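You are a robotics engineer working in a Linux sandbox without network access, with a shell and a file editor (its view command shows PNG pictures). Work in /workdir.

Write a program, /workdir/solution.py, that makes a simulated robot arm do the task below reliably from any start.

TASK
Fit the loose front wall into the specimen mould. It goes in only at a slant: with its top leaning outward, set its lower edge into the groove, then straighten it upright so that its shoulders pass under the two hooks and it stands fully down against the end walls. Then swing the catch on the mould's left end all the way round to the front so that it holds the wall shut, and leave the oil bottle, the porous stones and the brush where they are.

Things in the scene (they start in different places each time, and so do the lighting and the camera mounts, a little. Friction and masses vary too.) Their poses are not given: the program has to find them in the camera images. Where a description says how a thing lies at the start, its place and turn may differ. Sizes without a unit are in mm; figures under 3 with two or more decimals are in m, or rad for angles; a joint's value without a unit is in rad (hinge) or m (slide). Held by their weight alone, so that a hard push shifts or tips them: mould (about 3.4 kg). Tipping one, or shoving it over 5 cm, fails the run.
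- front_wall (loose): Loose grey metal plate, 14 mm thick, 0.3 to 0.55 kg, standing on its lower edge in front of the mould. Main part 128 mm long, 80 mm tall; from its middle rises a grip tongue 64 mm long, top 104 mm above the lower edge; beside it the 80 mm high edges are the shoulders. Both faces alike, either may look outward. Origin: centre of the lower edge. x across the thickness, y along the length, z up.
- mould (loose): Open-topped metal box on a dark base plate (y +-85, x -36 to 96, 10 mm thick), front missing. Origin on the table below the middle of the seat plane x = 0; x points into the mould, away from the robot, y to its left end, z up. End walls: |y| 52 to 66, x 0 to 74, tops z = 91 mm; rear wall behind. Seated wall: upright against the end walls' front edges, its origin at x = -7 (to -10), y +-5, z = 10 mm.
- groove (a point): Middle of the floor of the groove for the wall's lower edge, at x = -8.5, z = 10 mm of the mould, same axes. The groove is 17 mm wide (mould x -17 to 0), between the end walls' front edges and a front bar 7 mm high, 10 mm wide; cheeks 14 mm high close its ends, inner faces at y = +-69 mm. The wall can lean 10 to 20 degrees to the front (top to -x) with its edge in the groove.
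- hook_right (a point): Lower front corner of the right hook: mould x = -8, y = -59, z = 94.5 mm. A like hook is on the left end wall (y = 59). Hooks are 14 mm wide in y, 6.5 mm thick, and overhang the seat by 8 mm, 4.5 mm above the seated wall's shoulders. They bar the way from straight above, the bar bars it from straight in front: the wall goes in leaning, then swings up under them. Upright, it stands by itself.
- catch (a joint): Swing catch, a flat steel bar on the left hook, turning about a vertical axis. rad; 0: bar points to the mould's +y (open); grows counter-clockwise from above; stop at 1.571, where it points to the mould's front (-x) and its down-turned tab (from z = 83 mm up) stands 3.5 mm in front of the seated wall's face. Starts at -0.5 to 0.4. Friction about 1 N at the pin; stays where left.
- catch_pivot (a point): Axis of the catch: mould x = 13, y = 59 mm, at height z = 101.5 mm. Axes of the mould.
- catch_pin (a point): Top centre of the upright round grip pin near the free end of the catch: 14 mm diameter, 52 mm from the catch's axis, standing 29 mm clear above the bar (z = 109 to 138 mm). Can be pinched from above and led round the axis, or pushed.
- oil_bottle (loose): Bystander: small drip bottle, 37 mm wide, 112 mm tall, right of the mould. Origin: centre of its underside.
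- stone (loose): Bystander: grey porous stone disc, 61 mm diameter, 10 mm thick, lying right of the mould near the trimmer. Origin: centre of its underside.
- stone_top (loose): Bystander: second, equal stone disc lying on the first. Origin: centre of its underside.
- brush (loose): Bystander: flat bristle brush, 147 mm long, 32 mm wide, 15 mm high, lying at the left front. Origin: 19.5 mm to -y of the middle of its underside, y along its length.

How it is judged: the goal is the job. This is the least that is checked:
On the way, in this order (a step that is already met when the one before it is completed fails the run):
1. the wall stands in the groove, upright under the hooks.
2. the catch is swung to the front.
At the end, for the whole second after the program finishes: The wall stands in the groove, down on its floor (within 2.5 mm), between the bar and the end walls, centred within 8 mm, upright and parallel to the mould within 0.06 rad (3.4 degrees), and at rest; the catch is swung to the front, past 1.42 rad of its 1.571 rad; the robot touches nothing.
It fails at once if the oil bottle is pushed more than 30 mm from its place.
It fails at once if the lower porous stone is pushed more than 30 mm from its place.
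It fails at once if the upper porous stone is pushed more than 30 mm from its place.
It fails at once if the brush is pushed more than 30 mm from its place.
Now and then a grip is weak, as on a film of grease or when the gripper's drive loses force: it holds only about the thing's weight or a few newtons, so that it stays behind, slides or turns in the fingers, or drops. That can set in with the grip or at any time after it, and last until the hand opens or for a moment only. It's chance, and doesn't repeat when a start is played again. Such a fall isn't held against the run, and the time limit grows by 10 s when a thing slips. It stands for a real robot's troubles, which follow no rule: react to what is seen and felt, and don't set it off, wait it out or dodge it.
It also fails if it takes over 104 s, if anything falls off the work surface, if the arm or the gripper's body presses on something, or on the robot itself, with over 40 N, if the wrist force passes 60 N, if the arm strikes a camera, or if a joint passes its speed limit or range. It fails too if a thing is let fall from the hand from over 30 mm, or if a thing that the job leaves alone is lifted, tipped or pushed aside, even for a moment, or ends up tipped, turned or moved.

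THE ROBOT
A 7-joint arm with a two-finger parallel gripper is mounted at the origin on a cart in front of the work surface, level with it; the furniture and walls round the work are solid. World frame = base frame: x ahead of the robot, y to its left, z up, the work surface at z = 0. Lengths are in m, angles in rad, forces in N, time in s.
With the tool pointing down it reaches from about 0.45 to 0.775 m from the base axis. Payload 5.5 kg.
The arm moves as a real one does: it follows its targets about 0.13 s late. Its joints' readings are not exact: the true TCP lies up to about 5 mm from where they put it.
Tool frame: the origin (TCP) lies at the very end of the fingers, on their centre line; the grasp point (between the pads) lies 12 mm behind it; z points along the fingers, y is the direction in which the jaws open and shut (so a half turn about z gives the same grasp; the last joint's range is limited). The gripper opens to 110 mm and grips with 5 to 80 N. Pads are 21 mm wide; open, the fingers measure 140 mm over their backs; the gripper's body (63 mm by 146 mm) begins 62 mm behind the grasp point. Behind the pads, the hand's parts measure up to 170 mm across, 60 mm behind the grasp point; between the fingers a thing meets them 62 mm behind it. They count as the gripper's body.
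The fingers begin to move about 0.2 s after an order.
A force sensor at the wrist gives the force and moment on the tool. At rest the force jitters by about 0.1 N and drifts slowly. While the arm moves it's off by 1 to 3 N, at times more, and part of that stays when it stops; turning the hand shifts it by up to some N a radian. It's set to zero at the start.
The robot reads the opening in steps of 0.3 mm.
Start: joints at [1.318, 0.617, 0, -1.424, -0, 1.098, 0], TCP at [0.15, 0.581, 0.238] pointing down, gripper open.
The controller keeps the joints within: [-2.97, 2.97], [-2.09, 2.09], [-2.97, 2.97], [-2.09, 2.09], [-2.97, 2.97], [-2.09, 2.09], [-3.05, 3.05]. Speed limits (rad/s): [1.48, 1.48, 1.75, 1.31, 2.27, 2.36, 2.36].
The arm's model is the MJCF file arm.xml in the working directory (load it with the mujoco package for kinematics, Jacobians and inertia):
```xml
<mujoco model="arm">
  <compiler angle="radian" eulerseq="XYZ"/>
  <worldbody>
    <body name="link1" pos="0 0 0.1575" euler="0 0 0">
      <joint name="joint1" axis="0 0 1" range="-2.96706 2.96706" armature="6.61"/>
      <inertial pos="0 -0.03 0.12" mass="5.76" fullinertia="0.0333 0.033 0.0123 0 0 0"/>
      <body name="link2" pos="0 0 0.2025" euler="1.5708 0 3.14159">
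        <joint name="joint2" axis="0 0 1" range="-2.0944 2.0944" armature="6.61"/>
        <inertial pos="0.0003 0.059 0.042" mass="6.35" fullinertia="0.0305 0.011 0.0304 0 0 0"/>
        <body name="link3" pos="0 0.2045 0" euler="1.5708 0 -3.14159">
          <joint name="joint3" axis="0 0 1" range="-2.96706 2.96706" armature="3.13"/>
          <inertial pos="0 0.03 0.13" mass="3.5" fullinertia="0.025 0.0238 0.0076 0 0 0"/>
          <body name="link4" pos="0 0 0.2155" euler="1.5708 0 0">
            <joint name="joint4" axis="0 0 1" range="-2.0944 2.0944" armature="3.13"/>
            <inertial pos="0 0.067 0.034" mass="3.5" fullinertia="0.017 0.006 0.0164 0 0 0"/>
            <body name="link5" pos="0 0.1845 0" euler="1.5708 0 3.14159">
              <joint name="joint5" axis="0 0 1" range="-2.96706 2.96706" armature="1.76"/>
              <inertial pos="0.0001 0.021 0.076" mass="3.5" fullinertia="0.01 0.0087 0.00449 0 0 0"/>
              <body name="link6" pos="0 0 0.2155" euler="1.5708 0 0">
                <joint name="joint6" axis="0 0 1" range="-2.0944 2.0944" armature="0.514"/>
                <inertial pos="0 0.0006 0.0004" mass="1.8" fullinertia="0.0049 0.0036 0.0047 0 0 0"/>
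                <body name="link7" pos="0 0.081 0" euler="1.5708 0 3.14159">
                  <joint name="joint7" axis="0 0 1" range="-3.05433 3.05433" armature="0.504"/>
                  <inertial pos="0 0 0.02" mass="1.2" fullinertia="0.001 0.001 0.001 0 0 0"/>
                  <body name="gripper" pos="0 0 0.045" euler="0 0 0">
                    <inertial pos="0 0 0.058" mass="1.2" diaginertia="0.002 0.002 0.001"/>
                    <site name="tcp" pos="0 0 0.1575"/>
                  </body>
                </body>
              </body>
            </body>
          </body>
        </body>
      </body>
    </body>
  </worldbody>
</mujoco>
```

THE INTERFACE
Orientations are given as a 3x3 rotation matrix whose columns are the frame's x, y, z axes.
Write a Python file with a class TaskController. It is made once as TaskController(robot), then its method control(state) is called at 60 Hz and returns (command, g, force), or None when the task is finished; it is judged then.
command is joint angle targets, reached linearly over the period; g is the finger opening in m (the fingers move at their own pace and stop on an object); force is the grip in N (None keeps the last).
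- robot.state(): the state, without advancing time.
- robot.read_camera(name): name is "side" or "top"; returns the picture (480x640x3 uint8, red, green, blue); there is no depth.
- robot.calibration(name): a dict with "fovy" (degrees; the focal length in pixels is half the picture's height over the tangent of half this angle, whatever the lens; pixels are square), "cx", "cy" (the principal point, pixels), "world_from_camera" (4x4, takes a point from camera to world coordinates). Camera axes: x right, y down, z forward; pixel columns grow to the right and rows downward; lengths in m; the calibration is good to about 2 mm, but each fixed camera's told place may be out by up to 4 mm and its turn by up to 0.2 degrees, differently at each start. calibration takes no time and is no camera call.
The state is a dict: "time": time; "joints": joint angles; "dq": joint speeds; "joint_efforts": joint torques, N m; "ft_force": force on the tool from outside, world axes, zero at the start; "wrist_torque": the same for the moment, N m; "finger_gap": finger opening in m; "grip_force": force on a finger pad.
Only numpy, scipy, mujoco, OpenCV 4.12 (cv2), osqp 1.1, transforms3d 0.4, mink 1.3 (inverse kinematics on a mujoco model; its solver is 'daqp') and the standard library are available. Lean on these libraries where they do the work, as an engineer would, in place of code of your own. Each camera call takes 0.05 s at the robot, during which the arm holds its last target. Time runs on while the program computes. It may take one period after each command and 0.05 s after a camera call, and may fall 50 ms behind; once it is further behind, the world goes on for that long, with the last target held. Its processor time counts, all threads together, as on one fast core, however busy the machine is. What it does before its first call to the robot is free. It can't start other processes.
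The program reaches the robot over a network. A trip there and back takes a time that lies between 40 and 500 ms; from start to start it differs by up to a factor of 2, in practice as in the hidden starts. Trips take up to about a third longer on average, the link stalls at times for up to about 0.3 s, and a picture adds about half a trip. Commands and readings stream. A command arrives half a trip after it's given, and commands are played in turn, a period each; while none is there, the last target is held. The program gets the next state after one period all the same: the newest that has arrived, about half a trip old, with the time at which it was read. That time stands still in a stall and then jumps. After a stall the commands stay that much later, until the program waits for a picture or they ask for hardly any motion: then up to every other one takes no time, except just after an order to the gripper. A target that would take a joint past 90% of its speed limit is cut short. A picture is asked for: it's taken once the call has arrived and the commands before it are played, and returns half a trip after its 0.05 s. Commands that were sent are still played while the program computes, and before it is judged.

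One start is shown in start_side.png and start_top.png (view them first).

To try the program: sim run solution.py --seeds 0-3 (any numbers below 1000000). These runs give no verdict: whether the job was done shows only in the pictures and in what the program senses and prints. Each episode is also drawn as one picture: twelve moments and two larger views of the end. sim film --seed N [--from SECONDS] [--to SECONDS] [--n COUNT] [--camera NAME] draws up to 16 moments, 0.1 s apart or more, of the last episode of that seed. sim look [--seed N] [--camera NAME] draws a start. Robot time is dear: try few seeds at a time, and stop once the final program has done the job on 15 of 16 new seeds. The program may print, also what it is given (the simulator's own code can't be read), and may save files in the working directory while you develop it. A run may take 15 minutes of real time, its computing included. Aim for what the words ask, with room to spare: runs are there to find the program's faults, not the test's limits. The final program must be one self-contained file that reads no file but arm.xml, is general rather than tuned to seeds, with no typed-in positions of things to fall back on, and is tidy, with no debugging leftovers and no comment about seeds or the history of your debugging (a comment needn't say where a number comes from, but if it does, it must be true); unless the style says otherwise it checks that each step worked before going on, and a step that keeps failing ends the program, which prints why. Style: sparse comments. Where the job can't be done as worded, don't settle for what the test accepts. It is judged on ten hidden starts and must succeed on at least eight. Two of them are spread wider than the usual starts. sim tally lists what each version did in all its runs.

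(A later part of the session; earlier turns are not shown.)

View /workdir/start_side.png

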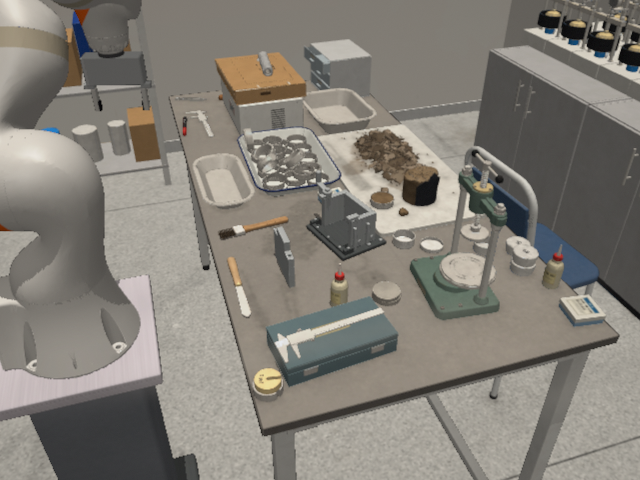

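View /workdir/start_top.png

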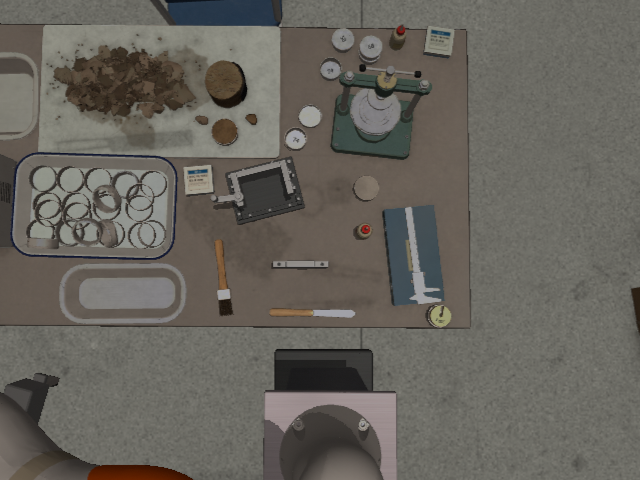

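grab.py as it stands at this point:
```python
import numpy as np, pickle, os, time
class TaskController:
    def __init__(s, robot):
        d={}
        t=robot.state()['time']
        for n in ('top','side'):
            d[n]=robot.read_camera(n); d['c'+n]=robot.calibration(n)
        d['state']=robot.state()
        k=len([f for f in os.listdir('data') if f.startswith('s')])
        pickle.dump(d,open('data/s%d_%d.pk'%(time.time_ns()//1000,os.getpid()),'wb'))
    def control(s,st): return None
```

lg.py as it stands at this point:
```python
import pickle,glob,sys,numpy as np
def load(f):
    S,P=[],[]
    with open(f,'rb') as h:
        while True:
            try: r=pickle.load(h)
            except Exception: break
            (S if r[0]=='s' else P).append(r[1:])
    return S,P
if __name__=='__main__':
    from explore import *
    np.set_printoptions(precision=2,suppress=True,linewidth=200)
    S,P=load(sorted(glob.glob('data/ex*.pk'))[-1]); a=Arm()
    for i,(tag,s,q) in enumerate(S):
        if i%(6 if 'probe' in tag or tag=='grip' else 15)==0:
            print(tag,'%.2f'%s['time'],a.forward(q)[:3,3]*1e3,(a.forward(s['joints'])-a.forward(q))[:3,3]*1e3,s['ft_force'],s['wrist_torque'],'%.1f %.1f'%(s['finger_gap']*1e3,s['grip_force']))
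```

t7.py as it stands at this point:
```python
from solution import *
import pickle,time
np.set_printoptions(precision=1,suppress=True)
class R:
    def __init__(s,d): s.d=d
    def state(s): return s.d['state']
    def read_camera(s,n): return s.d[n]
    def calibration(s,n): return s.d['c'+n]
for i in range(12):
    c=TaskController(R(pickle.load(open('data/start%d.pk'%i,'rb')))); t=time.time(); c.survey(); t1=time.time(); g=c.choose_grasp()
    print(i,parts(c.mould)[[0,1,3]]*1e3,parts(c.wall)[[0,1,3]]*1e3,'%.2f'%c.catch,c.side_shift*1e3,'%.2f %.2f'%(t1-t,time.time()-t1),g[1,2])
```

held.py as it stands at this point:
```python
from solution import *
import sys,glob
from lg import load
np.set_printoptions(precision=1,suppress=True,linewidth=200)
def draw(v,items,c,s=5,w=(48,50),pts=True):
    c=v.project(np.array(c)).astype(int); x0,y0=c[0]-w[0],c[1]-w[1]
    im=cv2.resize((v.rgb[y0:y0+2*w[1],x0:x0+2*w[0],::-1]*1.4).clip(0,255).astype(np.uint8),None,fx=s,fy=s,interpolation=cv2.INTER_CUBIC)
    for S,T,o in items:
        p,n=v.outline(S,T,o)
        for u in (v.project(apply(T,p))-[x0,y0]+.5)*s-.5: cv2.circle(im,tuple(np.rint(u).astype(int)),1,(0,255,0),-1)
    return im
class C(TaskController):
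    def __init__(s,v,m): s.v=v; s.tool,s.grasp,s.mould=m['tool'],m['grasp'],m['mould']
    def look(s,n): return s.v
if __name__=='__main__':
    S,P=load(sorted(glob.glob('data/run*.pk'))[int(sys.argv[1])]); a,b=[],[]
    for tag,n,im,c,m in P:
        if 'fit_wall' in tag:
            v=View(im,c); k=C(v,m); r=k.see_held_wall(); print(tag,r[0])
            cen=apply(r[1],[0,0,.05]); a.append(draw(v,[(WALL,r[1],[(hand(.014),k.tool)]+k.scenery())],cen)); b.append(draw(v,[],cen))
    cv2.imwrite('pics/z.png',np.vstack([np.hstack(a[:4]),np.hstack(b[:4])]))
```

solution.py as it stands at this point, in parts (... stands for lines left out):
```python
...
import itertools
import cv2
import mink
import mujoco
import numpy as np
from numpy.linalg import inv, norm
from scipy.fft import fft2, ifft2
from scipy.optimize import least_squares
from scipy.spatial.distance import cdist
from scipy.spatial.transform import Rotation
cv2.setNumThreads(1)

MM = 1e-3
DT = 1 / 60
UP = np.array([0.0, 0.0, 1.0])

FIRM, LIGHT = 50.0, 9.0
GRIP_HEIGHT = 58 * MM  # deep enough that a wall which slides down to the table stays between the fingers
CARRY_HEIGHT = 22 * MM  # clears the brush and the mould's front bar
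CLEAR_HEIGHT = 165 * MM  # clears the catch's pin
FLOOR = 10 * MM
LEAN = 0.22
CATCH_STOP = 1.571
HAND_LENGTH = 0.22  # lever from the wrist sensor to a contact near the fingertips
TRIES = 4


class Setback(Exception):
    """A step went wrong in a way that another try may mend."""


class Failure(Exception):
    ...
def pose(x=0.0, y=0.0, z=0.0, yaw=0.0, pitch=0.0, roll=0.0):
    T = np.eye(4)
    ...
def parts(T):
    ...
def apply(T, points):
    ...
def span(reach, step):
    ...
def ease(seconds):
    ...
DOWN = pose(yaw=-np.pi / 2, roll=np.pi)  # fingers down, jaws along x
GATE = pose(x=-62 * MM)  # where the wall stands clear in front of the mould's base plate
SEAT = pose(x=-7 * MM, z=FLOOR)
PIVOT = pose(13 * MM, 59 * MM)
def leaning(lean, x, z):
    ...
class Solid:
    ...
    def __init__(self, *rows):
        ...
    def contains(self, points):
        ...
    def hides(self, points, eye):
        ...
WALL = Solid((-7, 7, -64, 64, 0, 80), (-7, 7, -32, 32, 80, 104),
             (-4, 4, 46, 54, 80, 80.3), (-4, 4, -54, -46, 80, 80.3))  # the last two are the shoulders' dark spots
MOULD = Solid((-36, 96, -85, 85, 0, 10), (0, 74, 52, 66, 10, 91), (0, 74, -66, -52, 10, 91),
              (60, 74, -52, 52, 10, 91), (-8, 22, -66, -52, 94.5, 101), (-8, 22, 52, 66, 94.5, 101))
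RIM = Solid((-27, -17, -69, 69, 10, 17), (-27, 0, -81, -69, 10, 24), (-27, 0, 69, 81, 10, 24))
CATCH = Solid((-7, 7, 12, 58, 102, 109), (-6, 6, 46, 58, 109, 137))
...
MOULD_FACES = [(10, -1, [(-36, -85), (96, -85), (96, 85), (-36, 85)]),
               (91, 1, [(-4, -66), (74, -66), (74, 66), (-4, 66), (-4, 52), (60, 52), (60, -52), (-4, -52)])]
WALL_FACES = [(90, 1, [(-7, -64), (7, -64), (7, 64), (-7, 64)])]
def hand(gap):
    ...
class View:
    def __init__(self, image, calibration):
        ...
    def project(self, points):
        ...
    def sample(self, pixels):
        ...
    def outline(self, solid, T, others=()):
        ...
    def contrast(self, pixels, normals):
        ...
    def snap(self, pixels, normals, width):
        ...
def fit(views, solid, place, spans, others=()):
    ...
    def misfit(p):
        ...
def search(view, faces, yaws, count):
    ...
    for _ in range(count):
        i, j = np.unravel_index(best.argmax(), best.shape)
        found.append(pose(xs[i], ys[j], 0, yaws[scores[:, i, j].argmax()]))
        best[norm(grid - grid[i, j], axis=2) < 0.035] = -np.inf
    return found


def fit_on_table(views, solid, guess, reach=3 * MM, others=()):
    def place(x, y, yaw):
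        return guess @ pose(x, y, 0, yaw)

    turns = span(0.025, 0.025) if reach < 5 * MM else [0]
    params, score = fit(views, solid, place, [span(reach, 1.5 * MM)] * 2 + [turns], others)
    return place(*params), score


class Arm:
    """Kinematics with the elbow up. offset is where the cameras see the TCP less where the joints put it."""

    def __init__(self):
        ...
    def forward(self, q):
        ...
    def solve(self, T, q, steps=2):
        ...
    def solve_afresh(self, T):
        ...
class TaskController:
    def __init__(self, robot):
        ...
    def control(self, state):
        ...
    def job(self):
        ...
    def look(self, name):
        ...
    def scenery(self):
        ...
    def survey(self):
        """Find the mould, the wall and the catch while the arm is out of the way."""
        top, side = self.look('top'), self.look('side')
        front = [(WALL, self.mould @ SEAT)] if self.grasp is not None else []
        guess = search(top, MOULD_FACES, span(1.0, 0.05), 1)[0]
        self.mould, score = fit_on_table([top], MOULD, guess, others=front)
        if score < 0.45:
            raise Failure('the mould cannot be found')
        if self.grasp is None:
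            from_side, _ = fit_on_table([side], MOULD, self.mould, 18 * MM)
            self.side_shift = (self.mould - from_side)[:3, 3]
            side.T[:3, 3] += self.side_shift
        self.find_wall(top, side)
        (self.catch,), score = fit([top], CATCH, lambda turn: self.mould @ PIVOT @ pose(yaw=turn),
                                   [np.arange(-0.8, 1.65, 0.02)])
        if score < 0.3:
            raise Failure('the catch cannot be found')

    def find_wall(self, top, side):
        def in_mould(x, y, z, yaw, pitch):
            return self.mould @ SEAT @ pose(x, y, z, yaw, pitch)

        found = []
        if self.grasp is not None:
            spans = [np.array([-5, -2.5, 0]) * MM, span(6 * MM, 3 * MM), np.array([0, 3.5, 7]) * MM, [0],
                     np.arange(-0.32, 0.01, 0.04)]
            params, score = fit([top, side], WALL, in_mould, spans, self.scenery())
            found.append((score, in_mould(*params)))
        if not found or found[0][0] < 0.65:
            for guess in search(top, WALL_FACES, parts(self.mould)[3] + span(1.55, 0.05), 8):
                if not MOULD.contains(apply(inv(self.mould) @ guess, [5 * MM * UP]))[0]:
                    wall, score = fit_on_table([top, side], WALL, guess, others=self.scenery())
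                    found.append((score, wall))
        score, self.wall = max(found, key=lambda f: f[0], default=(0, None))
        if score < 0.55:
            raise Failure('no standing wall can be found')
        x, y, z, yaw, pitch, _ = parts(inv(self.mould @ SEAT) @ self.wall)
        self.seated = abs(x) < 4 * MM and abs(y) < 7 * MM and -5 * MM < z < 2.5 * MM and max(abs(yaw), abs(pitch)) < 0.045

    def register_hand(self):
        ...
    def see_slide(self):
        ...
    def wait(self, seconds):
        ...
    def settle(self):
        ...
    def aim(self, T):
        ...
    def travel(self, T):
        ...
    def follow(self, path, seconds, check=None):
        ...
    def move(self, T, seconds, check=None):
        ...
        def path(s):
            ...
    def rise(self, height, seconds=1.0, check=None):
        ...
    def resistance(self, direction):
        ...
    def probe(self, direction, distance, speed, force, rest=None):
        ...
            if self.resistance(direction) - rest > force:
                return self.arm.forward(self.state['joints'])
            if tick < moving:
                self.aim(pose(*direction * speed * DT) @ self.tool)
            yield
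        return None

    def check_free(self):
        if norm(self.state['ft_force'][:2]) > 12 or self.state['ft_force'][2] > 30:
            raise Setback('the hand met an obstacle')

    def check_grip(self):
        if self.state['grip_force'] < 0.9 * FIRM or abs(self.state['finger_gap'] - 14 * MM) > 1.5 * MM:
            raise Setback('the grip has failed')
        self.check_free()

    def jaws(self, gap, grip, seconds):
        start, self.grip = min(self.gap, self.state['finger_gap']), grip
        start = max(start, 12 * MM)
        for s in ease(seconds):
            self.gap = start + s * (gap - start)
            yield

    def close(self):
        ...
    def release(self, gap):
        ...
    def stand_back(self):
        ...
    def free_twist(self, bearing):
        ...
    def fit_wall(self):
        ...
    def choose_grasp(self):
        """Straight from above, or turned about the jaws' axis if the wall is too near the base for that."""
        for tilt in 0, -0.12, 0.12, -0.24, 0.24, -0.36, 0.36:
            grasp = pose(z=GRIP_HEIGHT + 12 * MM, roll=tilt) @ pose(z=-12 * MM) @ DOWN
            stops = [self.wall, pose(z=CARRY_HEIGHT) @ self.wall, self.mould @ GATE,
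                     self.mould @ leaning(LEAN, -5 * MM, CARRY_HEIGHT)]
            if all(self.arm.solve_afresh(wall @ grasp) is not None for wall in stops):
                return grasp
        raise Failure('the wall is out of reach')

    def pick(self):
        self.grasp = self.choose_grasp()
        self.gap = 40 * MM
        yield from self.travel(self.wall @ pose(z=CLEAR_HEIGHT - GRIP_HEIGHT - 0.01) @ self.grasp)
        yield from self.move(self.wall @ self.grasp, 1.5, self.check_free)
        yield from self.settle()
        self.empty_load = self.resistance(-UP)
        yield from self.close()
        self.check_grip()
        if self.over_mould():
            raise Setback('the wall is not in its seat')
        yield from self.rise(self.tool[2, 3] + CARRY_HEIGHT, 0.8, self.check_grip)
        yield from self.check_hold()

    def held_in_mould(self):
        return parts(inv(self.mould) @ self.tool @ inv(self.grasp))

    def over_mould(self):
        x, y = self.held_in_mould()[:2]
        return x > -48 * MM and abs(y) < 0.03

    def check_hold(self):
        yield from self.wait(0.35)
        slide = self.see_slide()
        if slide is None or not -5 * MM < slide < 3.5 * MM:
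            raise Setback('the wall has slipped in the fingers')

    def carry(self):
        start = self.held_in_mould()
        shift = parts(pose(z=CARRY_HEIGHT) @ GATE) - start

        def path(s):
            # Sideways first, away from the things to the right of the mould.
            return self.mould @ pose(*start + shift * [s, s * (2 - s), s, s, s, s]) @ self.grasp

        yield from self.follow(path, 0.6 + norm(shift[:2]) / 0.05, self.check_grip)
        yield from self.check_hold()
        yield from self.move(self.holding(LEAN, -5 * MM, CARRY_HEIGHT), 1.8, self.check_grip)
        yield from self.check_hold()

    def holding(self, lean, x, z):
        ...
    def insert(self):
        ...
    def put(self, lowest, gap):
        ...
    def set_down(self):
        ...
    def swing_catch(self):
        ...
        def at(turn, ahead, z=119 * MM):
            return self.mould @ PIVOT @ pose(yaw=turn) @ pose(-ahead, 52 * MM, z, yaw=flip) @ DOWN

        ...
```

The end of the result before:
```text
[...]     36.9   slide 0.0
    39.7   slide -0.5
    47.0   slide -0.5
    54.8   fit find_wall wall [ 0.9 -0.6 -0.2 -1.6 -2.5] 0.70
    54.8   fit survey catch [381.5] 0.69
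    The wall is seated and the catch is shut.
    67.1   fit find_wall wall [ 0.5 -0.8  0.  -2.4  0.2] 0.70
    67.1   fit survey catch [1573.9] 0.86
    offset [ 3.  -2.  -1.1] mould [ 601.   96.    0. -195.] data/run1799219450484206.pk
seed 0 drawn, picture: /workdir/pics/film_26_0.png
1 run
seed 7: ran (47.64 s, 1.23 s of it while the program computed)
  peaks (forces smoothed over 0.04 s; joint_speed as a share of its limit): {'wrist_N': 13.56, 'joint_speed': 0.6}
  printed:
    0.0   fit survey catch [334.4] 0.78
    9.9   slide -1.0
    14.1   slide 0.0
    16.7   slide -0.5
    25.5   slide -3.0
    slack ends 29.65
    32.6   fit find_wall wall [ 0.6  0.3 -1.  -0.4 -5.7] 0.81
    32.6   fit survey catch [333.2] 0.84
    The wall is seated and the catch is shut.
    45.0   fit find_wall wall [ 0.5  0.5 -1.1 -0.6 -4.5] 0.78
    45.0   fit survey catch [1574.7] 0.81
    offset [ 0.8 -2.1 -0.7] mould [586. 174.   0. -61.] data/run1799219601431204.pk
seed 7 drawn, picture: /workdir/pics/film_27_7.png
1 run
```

```bash
cd /workdir; python - <<'E'
s=open('solution.py').read()
def rep(a,b):
    global s
    assert s.count(a)==1,a
    s=s.replace(a,b)
rep("""    def check_free(self):
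        if norm(self.state['ft_force'][:2]) > 12 or""","""    def check_free(self, limit=12.0):
        if norm(self.state['ft_force'][:2]) > limit or""")
rep("""            raise Setback('the grip has failed')
        self.check_free()""","""            raise Setback('the grip has failed')
        self.check_free(6.0)""")
rep("""        start, self.grip = min(self.gap, self.state['finger_gap']), grip
        start = max(start, 12 * MM)
""","""        start, self.grip = max(self.gap, 12 * MM), grip
""")
rep("self.holding(LEAN, -5 * MM, CARRY_HEIGHT), 1.8,","self.holding(LEAN, -5 * MM, CARRY_HEIGHT), 2.3,")
rep("""def fit_on_table(views, solid, guess, reach=3 * MM, others=()):""","""def fit_on_table(views, solid, guess, shifts=span(3 * MM, 1.5 * MM), turns=span(0.025, 0.025), others=()):""")
rep("""    turns = span(0.025, 0.025) if reach < 5 * MM else [0]
    params, score = fit(views, solid, place, [span(reach, 1.5 * MM)] * 2 + [turns], others)
""","""    params, score = fit(views, solid, place, [shifts, shifts, turns], others)
""")
rep("""            from_side, _ = fit_on_table([side], MOULD, self.mould, 18 * MM)
""","""            from_side, score = fit_on_table([side], MOULD, self.mould, span(24 * MM, 2 * MM), [0])
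            if score < 0.4:
                raise Failure('the two cameras do not agree about the mould')
""")
open('solution.py','w').write(s)
E
cat > j1.py <<'E'

class TaskController(TaskController):
    # test only: steep grasp, and the first entry aimed 9 mm to the side
    n = 0
    def choose_grasp(self):
        return pose(z=GRIP_HEIGHT + 12 * MM, roll=-.36) @ pose(z=-12 * MM) @ DOWN
    def carry(self):
        self.n += 1
        if self.n == 1: self.mould = self.mould @ pose(y=.009)
        yield from super().carry()
E
cat > j2.py <<'E'

class TaskController(TaskController):
    # test only: the first try lets go of the wall while it still leans
    n = 0
    def insert(self):
        self.n += 1
        g = super().insert()
        for _ in g:
            yield
            if self.n == 1 and g.gi_yieldfrom.gi_code.co_name == 'follow': return
E
cat solution.py devtail.py j1.py > i1.py; cat solution.py devtail.py j2.py > i2.py
(sim run i1.py --seeds 11; sim run i2.py --seeds 9) | grep -v "fit_on_table\|register"; sim run grab.py --seeds 100-123 | tail -1
```

```text
seed 11: ran (72.94 s, 1.48 s of it while the program computed)
  peaks (forces smoothed over 0.04 s; joint_speed as a share of its limit): {'wrist_N': 16.7, 'joint_speed': 0.6}
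  printed:
    0.0   fit survey catch [221.6] 0.52
    10.1   slide 0.5
    14.7   slide 0.5
    17.0 s: the hand met an obstacle; starting again from the table
    30.8   fit find_wall wall [   2.7   -6.9    1.1   -1.8 -323.7] 0.30
    30.8   fit survey catch [215.2] 0.86
    37.8   slide 0.0
    39.5   slide 0.0
    42.8   slide 0.5
    49.6   slide 0.0
    57.3   fit find_wall wall [-0.1  0.2 -1.   0.   3.6] 0.82
    57.3   fit survey catch [227.9] 0.77
    The wall is seated and the catch is shut.
    70.0   fit find_wall wall [-0.2  0.2 -0.6  7.5  3.7] 0.79
    70.0   fit survey catch [1574.6] 0.77
    offset [-6.4 -3.1 -2.2] mould [ 538.  177.    0. -223.] data/run1799219763483703.pk
seed 11 drawn, picture: /workdir/pics/film_28_11.png
1 run
seed 9: ran (30.94 s, 1.17 s of it while the program computed)
  peaks (forces smoothed over 0.04 s; joint_speed as a share of its limit): {'wrist_N': 12.99, 'joint_speed': 0.6}
  printed:
    0.0   fit survey catch [9.5] 0.80
    10.3   slide 0.5
    13.2   slide 0.0
    16.5   slide 0.0
    24.0   slide 0.0
    Giving up: no standing wall can be found
    27.7   fit find_wall wall [  -4.5   -4.8    3.   -10.3 -264.5] 0.31
    offset [ 5.5 -1.1 -2. ] mould [604. 129.   0. 265.] data/run1799219933294687.pk
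seed 9 drawn, picture: /workdir/pics/film_29_9.png
1 run
24 run
```

```bash
cd /workdir; sim film --seed 9 --from 24.5 --to 27.5 --n 6 --camera side; python - <<'E'
import glob,cv2,numpy as np
from lg import load
S,P=load(sorted(glob.glob('data/run*.pk'))[-1])
cv2.imwrite('pics/z.png',cv2.resize(np.hstack([P[-2][2][140:300,190:370,::-1],P[-1][2][160:320,250:430,::-1]]),None,fx=5,fy=5,interpolation=cv2.INTER_CUBIC))
E
python - <<'E'
import glob,os
for i,f in enumerate(sorted(glob.glob('/workdir/data/s1*_*.pk'))): os.rename(f,'/workdir/data/start%d.pk'%(12+i))
E
cat > t7.py <<'E'
import solution
from solution import *
import pickle,time,glob
np.set_printoptions(precision=0,suppress=True)
class R:
    def __init__(s,d): s.d=d
    def state(s): return s.d['state']
    def read_camera(s,n): return s.d[n]
    def calibration(s,n): return s.d['c'+n]
f0=solution.fit; sc=[]
def f(*a,**k):
    r=f0(*a,**k); sc.append(r[1]); return r
solution.fit=f
for i in range(12,len(glob.glob('data/start*'))):
    sc.clear();c=TaskController(R(pickle.load(open('data/start%d.pk'%i,'rb')))); c.survey(); g=c.choose_grasp()
    print(i,parts(c.mould)[[0,1,3]]*1e3,parts(c.wall)[[0,1,3]]*1e3,parts(inv(c.mould)@c.wall)[:2]*1e3,'%.2f'%c.catch,c.side_shift[:2]*1e3,'tilt %.2f'%g[1,2],'M %.2f %.2f W %.2f next %.2f C %.2f'%(sc[0],sc[1],*sorted(sc[2:-1])[::-1][:2],sc[-1]))
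E
OMP_NUM_THREADS=1 python t7.py
```

View /workdir/pics/z.png

```text
picture: /workdir/pics/part_0_9.png
12 [569. 118. 156.] [441. 100.  27.] [-129.    2.] -0.08 [1. 4.] tilt -0.00 M 0.81 0.79 W 0.86 next 0.33 C 0.93
13 [542. 108. -24.] [433. -16.   7.] [-106. -127.] -0.38 [ 8. 15.] tilt -0.00 M 0.73 0.58 W 0.73 next 0.42 C 0.86
14 [559. 109. 315.] [472.  23. 206.] [-110.  -55.] -0.45 [ 5. -3.] tilt -0.00 M 0.76 0.68 W 0.74 next 0.28 C 0.80
15 [563. 146. 281.] [491.  27. 383.] [-102.  -94.] -0.35 [4. 1.] tilt -0.00 M 0.70 0.64 W 0.66 next 0.37 C 0.74
16 [ 607.  145. -122.] [466.  66. -92.] [-130.  -96.] -0.10 [-2.  2.] tilt -0.00 M 0.82 0.63 W 0.88 next 0.36 C 0.74
17 [564. 149. 100.] [467.   6.   8.] [-111. -132.] -0.17 [ 2. 15.] tilt -0.00 M 0.69 0.76 W 0.83 next 0.40 C 0.71
18 [613. 110.  77.] [ 508.   16. -314.] [-112.  -85.] -0.14 [-1.  2.] tilt -0.00 M 0.81 0.65 W 0.82 next 0.34 C 0.68
19 [585.  95. 239.] [426. -45. 449.] [-188.  -99.] -0.39 [ 6. -1.] tilt -0.00 M 0.77 0.72 W 0.73 next 0.47 C 0.74
20 [606. 135.   4.] [454.  16. 640.] [-152. -118.] 0.32 [-7. -9.] tilt -0.00 M 0.63 0.80 W 0.76 next 0.31 C 0.71
21 [551. 124.   3.] [ 422.  -25. -169.] [-130. -149.] 0.30 [-5. -8.] tilt -0.00 M 0.79 0.67 W 0.75 next 0.38 C 0.91
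22 [571. 106.  99.] [415.  80. 126.] [-158.  -11.] 0.20 [-7.  4.] tilt -0.00 M 0.79 0.74 W 0.90 next 0.37 C 0.72
23 [540. 136. 192.] [443. -38. 578.] [-129. -152.] -0.40 [-6. -7.] tilt -0.00 M 0.87 0.71 W 0.59 next 0.53 C 0.95
24 [ 527.  119. -190.] [ 430.   55. -353.] [-83. -81.] -0.05 [-1.  9.] tilt -0.00 M 0.85 0.78 W 0.88 next 0.32 C 0.73
25 [588.  55. 165.] [ 511.  169. -319.] [-57. 124.] 0.08 [7. 1.] tilt -0.00 M 0.78 0.80 W 0.73 next 0.32 C 0.79
26 [584.  81. 289.] [ 457.  -44. -206.] [-157.  -83.] 0.03 [-5.  1.] tilt -0.00 M 0.75 0.74 W 0.76 next 0.33 C 0.68
27 [571. 147. 219.] [ 431.   32. -159.] [-161.  -82.] -0.48 [-8. -6.] tilt -0.00 M 0.64 0.84 W 0.77 next 0.31 C 0.80
28 [586. 134.  12.] [504.  40. 146.] [-82. -93.] 0.14 [-5.  2.] tilt -0.00 M 0.74 0.60 W 0.87 next 0.28 C 0.84
29 [573. 134. 367.] [499.  76. 170.] [-90. -28.] 0.28 [-2. -0.] tilt -0.00 M 0.80 0.71 W 0.81 next 0.34 C 0.91
30 [613. 166. -68.] [431.  -3. 355.] [-170. -181.] 0.10 [-8.  4.] tilt -0.00 M 0.72 0.67 W 0.83 next 0.38 C 0.83
31 [570. 110. -30.] [448.  76.  52.] [-121.  -37.] -0.00 [-1. -5.] tilt -0.00 M 0.70 0.75 W 0.83 next 0.33 C 0.53
32 [571. 114. 146.] [414. 126. -53.] [-154.   35.] 0.07 [-3. -6.] tilt -0.00 M 0.73 0.69 W 0.77 next 0.32 C 0.79
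33 [585. 147. 193.] [460.  70. 105.] [-137.  -51.] -0.15 [ 6. -0.] tilt -0.00 M 0.79 0.70 W 0.84 next 0.44 C 0.72
34 [575.  96. -78.] [ 442.    9. -537.] [-125.  -96.] 0.24 [-7.  4.] tilt -0.00 M 0.76 0.66 W 0.87 next 0.42 C 0.65
35 [555. 109. -89.] [ 470.   58. -171.] [-80. -59.] 0.15 [-3.  3.] tilt -0.00 M 0.86 0.69 W 0.83 next 0.32 C 0.86
```

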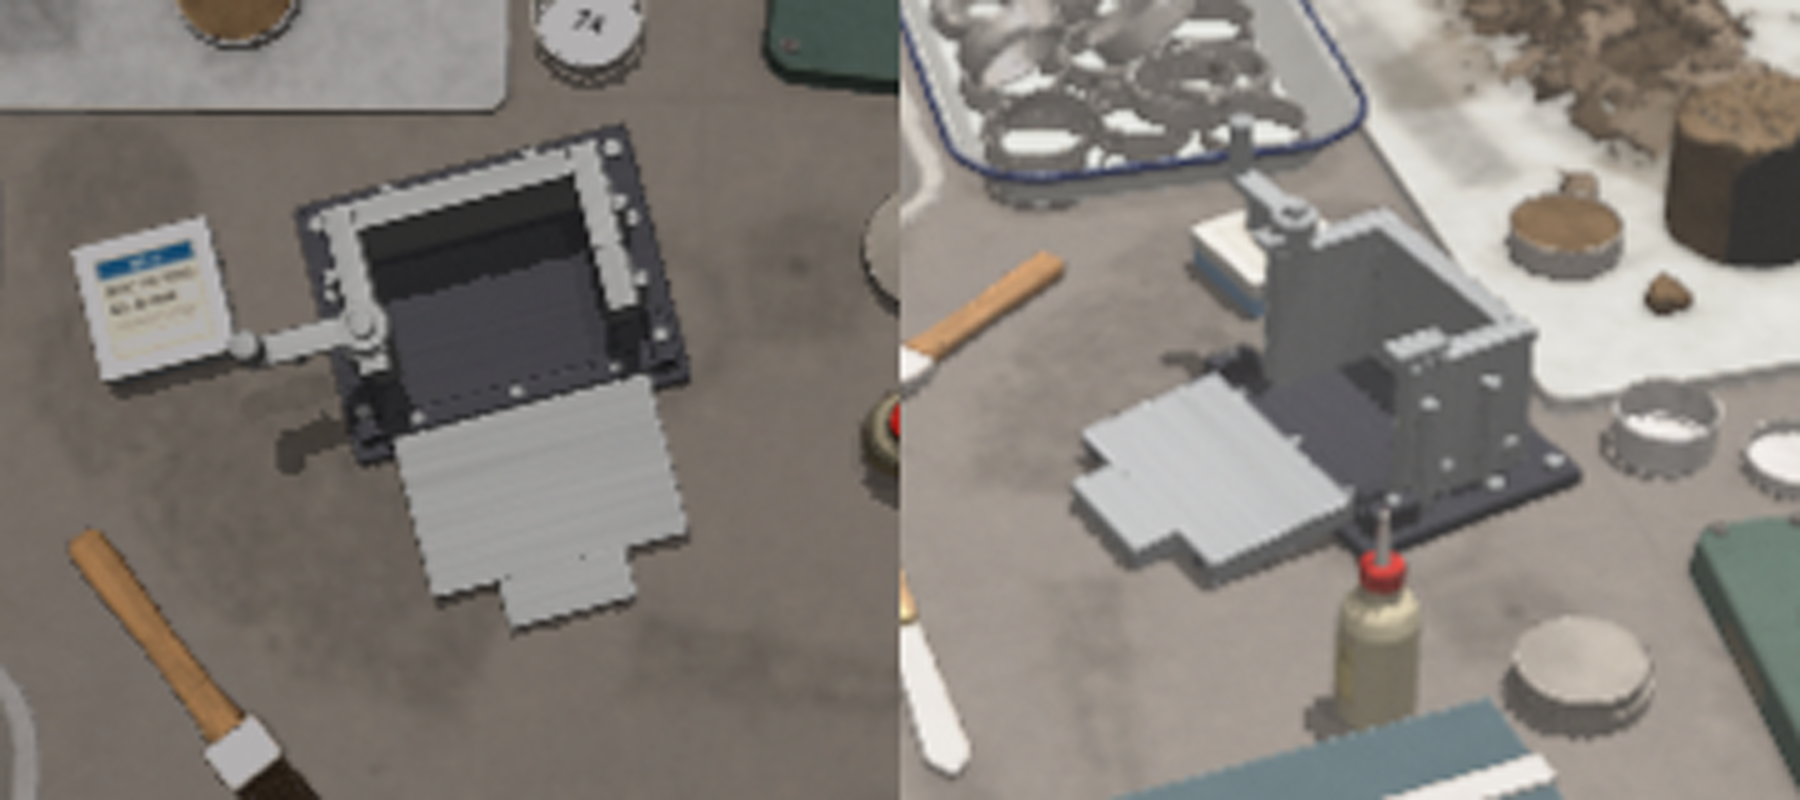

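```bash
cd /workdir; cat > t10.py <<'E'
from held import *
import pickle,solution
class R:
    def __init__(s,d): s.d=d
    def state(s): return s.d['state']
    def read_camera(s,n): return s.d[n]
    def calibration(s,n): return s.d['c'+n]
f0=solution.fit_on_table
def f(v,s,*a,**k):
    r=f0(v,s,*a,**k)
    if s is WALL and r[1]>.42: print('   ',parts(r[0])*1e3,r[1],[f0([u],s,r[0],**k)[1] for u in v])
    return r
solution.fit_on_table=f
ims=[]
for i in map(int,sys.argv[1:]):
    print(i); c=TaskController(R(pickle.load(open('data/start%d.pk'%i,'rb')))); c.survey()
    it=[(WALL,c.wall,[]),(CATCH,c.mould@PIVOT@pose(yaw=c.catch),[])]
    ims.append(np.vstack([draw(c.look(n),it,(c.mould+c.wall)[:3,3]/2+[0,0,.04],3,(80,75)) for n in('top','side')]))
cv2.imwrite('pics/z.png',np.hstack(ims))
E
OMP_NUM_THREADS=1 python t10.py 23 25 31 15
```

View /workdir/pics/z.png

```text
23
    [ 366.3  109.9    0.  -160.2    0.     0. ] 0.5251989389920424 [np.float64(0.52), np.float64(0.6812227074235808)]
    [442.5 -38.4   0.  577.7   0.    0. ] 0.5888324873096447 [np.float64(0.9453125), np.float64(0.8007518796992481)]
25
    [ 511.4  168.8    0.  -319.2    0.     0. ] 0.7303370786516854 [np.float64(0.873015873015873), np.float64(0.7319148936170212)]
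31
    [448.1  76.1   0.   51.7   0.    0. ] 0.8263157894736842 [np.float64(0.8203125), np.float64(0.9011857707509882)]
15
    [491.   27.2   0.  382.6   0.    0. ] 0.6570048309178744 [np.float64(0.9266666666666666), np.float64(0.7727272727272727)]
```

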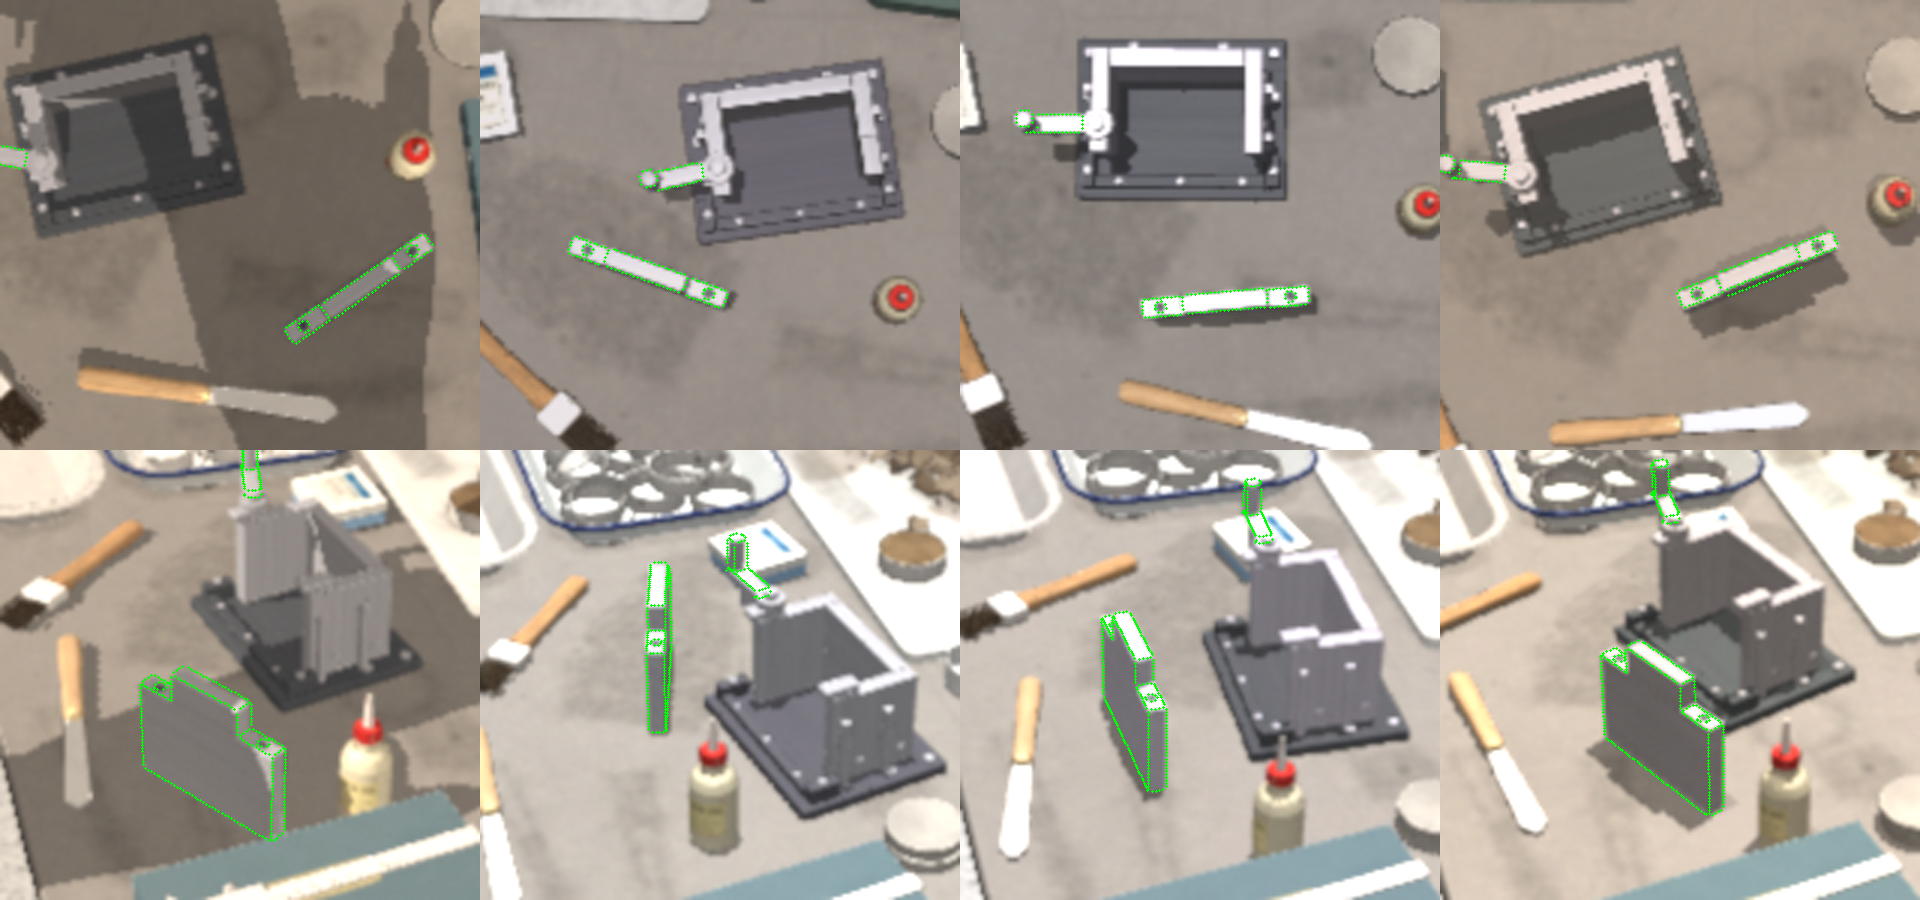

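```bash
cd /workdir; python - <<'E'
s=open('solution.py').read()
def rep(a,b):
    global s
    assert s.count(a)==1,a
    s=s.replace(a,b)
rep("""def fit_on_table(views, solid""","def fit_on_table(view, solid")
rep("params, score = fit(views, solid, place, [shifts","params, score = fit([view], solid, place, [shifts")
rep("""        guess = search(top, MOULD_FACES, span(1.0, 0.05), 1)[0]
        self.mould, score = fit_on_table([top], MOULD, guess, others=front)
""","""        self.mould, score = max((fit_on_table(top, MOULD, guess, others=front)
                                 for guess in search(top, MOULD_FACES, span(1.0, 0.05), 2)), key=lambda f: f[1])
""")
rep("fit_on_table([side], MOULD","fit_on_table(side, MOULD")
a=s.index("        found = []\n        if self.grasp"); b=s.index("        x, y, z, yaw, pitch, _ = parts(inv(self.mould @ SEAT)")
s=s[:a]+'''        best = 0.0
        if self.grasp is not None:
            spans = [np.array([-5, -2.5, 0]) * MM, span(6 * MM, 3 * MM), np.array([0, 3.5, 7]) * MM, [0],
                     span(0.08, 0.04)]
            params, best = fit([top, side], WALL, in_mould, spans, self.scenery())
            self.wall = in_mould(*params)
        if best < 0.65:
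            for guess in search(top, WALL_FACES, parts(self.mould)[3] + span(1.55, 0.05), 16):
                if MOULD.contains(apply(inv(self.mould) @ guess, [5 * MM * UP]))[0]:
                    continue
                wall, top_score = fit_on_table(top, WALL, guess)
                if top_score > best:
                    score = min(top_score, fit_on_table(side, WALL, wall, others=self.scenery())[1])
                    if score > best:
                        best, self.wall = score, wall
        if best < 0.5:
            raise Failure('no standing wall can be found')
'''+s[b:]
rep("""        self.seated = abs(x) < 4 * MM and abs(y) < 7 * MM and -5 * MM < z < 2.5 * MM and max(abs(yaw), abs(pitch)) < 0.045
""","""        self.seated = (abs(x) < 4 * MM and abs(y) < 7 * MM and -5 * MM < z < 2.5 * MM
                       and max(abs(yaw), abs(pitch)) < 0.045)
""")
rep("""GRIP_HEIGHT = 58 * MM  # deep enough that a wall which slides down to the table stays between the fingers
""","""DEEP_GRIP = 58 * MM  # a wall that slides down to the table stays between the fingers
HIGH_GRIP = 72 * MM  # the hand's body stays above the catch's pin
""")
rep("""        for tilt in 0, -0.12, 0.12, -0.24, 0.24, -0.36, 0.36:
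            grasp = pose(z=GRIP_HEIGHT + 12 * MM, roll=tilt)""","""        pin = apply(self.mould @ PIVOT @ pose(yaw=self.catch), [0, PIN_RADIUS, 0])
        height = HIGH_GRIP if norm(pin - self.wall[:3, 3]) < 0.115 else DEEP_GRIP
        for tilt in 0, -0.12, 0.12, -0.24, 0.24, -0.36, 0.36:
            grasp = pose(z=height + 12 * MM, roll=tilt)""")
rep("CATCH_STOP = 1.571\n","CATCH_STOP = 1.571\nPIN_RADIUS = 52 * MM\n")
rep("pose(-ahead, 52 * MM, z","pose(-ahead, PIN_RADIUS, z")
rep("""        self.gap = 40 * MM
        yield from self.travel(self.wall @ pose(z=CLEAR_HEIGHT - GRIP_HEIGHT - 0.01) @ self.grasp)
""","""        self.gap = 36 * MM
        yield from self.travel(self.wall @ pose(z=CLEAR_HEIGHT - self.grasp[2, 3]) @ self.grasp)
""")
rep("""0.8, self.check_grip)
        yield from self.check_hold()
""","""0.8, self.check_grip)
        yield from self.check_hold(6 * MM)
""")
rep("def check_hold(self):","def check_hold(self, limit=4 * MM):")
rep("not -5 * MM < slide < 3.5 * MM","not -6 * MM < slide < limit")
rep("""    def carry(self):
        start""","""    def carry(self):
        overlap = apply(pose(*self.held_in_mould()), WALL.points)[:, 0].max() + 38 * MM
        if overlap > 0:
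            yield from self.move(pose(*-overlap * self.mould[:3, 0]) @ self.tool, 0.6 + overlap / 0.05, self.check_grip)
        start""")
open('solution.py','w').write(s)
E
cat > t7.py <<'E'
import solution
from solution import *
import pickle,time,glob
np.set_printoptions(precision=0,suppress=True)
class R:
    def __init__(s,d): s.d=d
    def state(s): return s.d['state']
    def read_camera(s,n): return s.d[n]
    def calibration(s,n): return s.d['c'+n]
f0=solution.fit_on_table; sc=[]
def f(v,s,*a,**k):
    r=f0(v,s,*a,**k)
    if s is WALL:
        if k: sc[-1].append(round(float(r[1]),2))
        else: sc.append([round(float(r[1]),2)])
    return r
solution.fit_on_table=f
for i in range(len(glob.glob('data/start*'))):
    sc.clear();c=TaskController(R(pickle.load(open('data/start%d.pk'%i,'rb')))); t=time.time();c.survey(); g=c.choose_grasp()
    print(i,parts(c.wall)[[0,1,3]]*1e3,'%.3f'%g[2,3],'%.1fs'%(time.time()-t),[(k,*x) for k,x in enumerate(sc) if len(x)>1])
E
OMP_NUM_THREADS=1 python t7.py
```

```text
0 [475.  36. 103.] 0.058 2.3s [(0, 0.3, 0.17), (1, 0.5, 0.27), (2, 0.45, 0.18), (3, 0.56, 0.29), (4, 0.88, 0.91)]
1 [465.  74. 173.] 0.058 1.9s [(0, 0.88, 0.76)]
2 [ 453.   -9. -296.] 0.058 1.6s [(0, 0.87, 0.79)]
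3 [ 474.   57. -466.] 0.058 1.2s [(0, 0.26, 0.22), (1, 0.94, 0.87)]
4 [ 470.   -9. -454.] 0.058 1.0s [(0, 0.22, 0.2), (1, 0.83, 0.93)]
5 [462.  46. -77.] 0.058 1.0s [(0, 0.83, 0.82)]
6 [ 470.  107. -143.] 0.058 1.2s [(0, 0.18, 0.21), (1, 0.86, 0.83)]
7 [485.  49. 130.] 0.058 1.1s [(0, 0.26, 0.19), (1, 0.82, 0.9)]
8 [453. -11. -75.] 0.058 1.2s [(0, 0.73, 0.89)]
9 [517.  54. 199.] 0.058 1.1s [(0, 0.89, 0.79)]
10 [463.  72. 267.] 0.058 2.1s [(0, 0.88, 0.83)]
11 [ 426.   56. -391.] 0.058 1.2s [(0, 0.91, 0.87)]
12 [441. 100.  22.] 0.058 1.8s [(0, 0.38, 0.21), (1, 0.77, 0.92)]
13 [431. -16.   4.] 0.058 1.1s [(0, 0.83, 0.89)]
14 [472.  24. 208.] 0.058 1.3s [(0, 0.9, 0.79)]
15 [490.  27. 391.] 0.058 2.1s [(0, 0.89, 0.74)]
16 [465.  66. -89.] 0.058 1.4s [(0, 0.29, 0.21), (1, 0.88, 0.89)]
17 [467.   6.  11.] 0.058 1.5s [(0, 0.28, 0.17), (1, 0.88, 0.83)]
18 [ 508.   16. -315.] 0.058 1.6s [(0, 0.24, 0.18), (1, 0.48, 0.3), (3, 0.5, 0.23), (4, 0.92, 0.7)]
19 [425. -45. 446.] 0.058 1.3s [(0, 0.92, 0.78)]
20 [455.  17. 637.] 0.058 1.0s [(0, 0.9, 0.91)]
21 [ 422.  -25. -164.] 0.058 1.8s [(0, 0.86, 0.75)]
22 [415.  80. 129.] 0.058 1.2s [(0, 0.27, 0.2), (1, 0.87, 0.91)]
23 [443. -37. 571.] 0.058 1.4s [(0, 0.39, 0.24), (1, 0.37, 0.52), (2, 0.5, 0.65), (3, 0.91, 0.81)]
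24 [ 430.   55. -352.] 0.058 1.1s [(0, 0.3, 0.18), (1, 0.9, 0.89)]
25 [ 512.  169. -321.] 0.072 1.2s [(0, 0.86, 0.73)]
26 [ 457.  -44. -205.] 0.058 1.3s [(0, 0.23, 0.21), (1, 0.83, 0.77)]
27 [ 431.   32. -163.] 0.058 1.7s [(0, 0.83, 0.74)]
28 [504.  40. 147.] 0.058 2.0s [(0, 0.9, 0.86)]
29 [499.  76. 169.] 0.058 2.0s [(0, 0.77, 0.84)]
30 [431.  -3. 360.] 0.058 2.2s [(0, 0.26, 0.23), (1, 0.95, 0.79)]
31 [448.  76.  58.] 0.058 2.1s [(0, 0.9, 0.9)]
32 [414. 127. -52.] 0.058 2.3s [(0, 0.36, 0.19), (1, 0.84, 0.8)]
33 [460.  71. 105.] 0.058 2.2s [(0, 0.84, 0.92)]
34 [ 442.    9. -538.] 0.058 2.1s [(0, 0.94, 0.83)]
35 [ 471.   58. -167.] 0.058 2.2s [(0, 0.35, 0.16), (1, 0.94, 0.81)]
```

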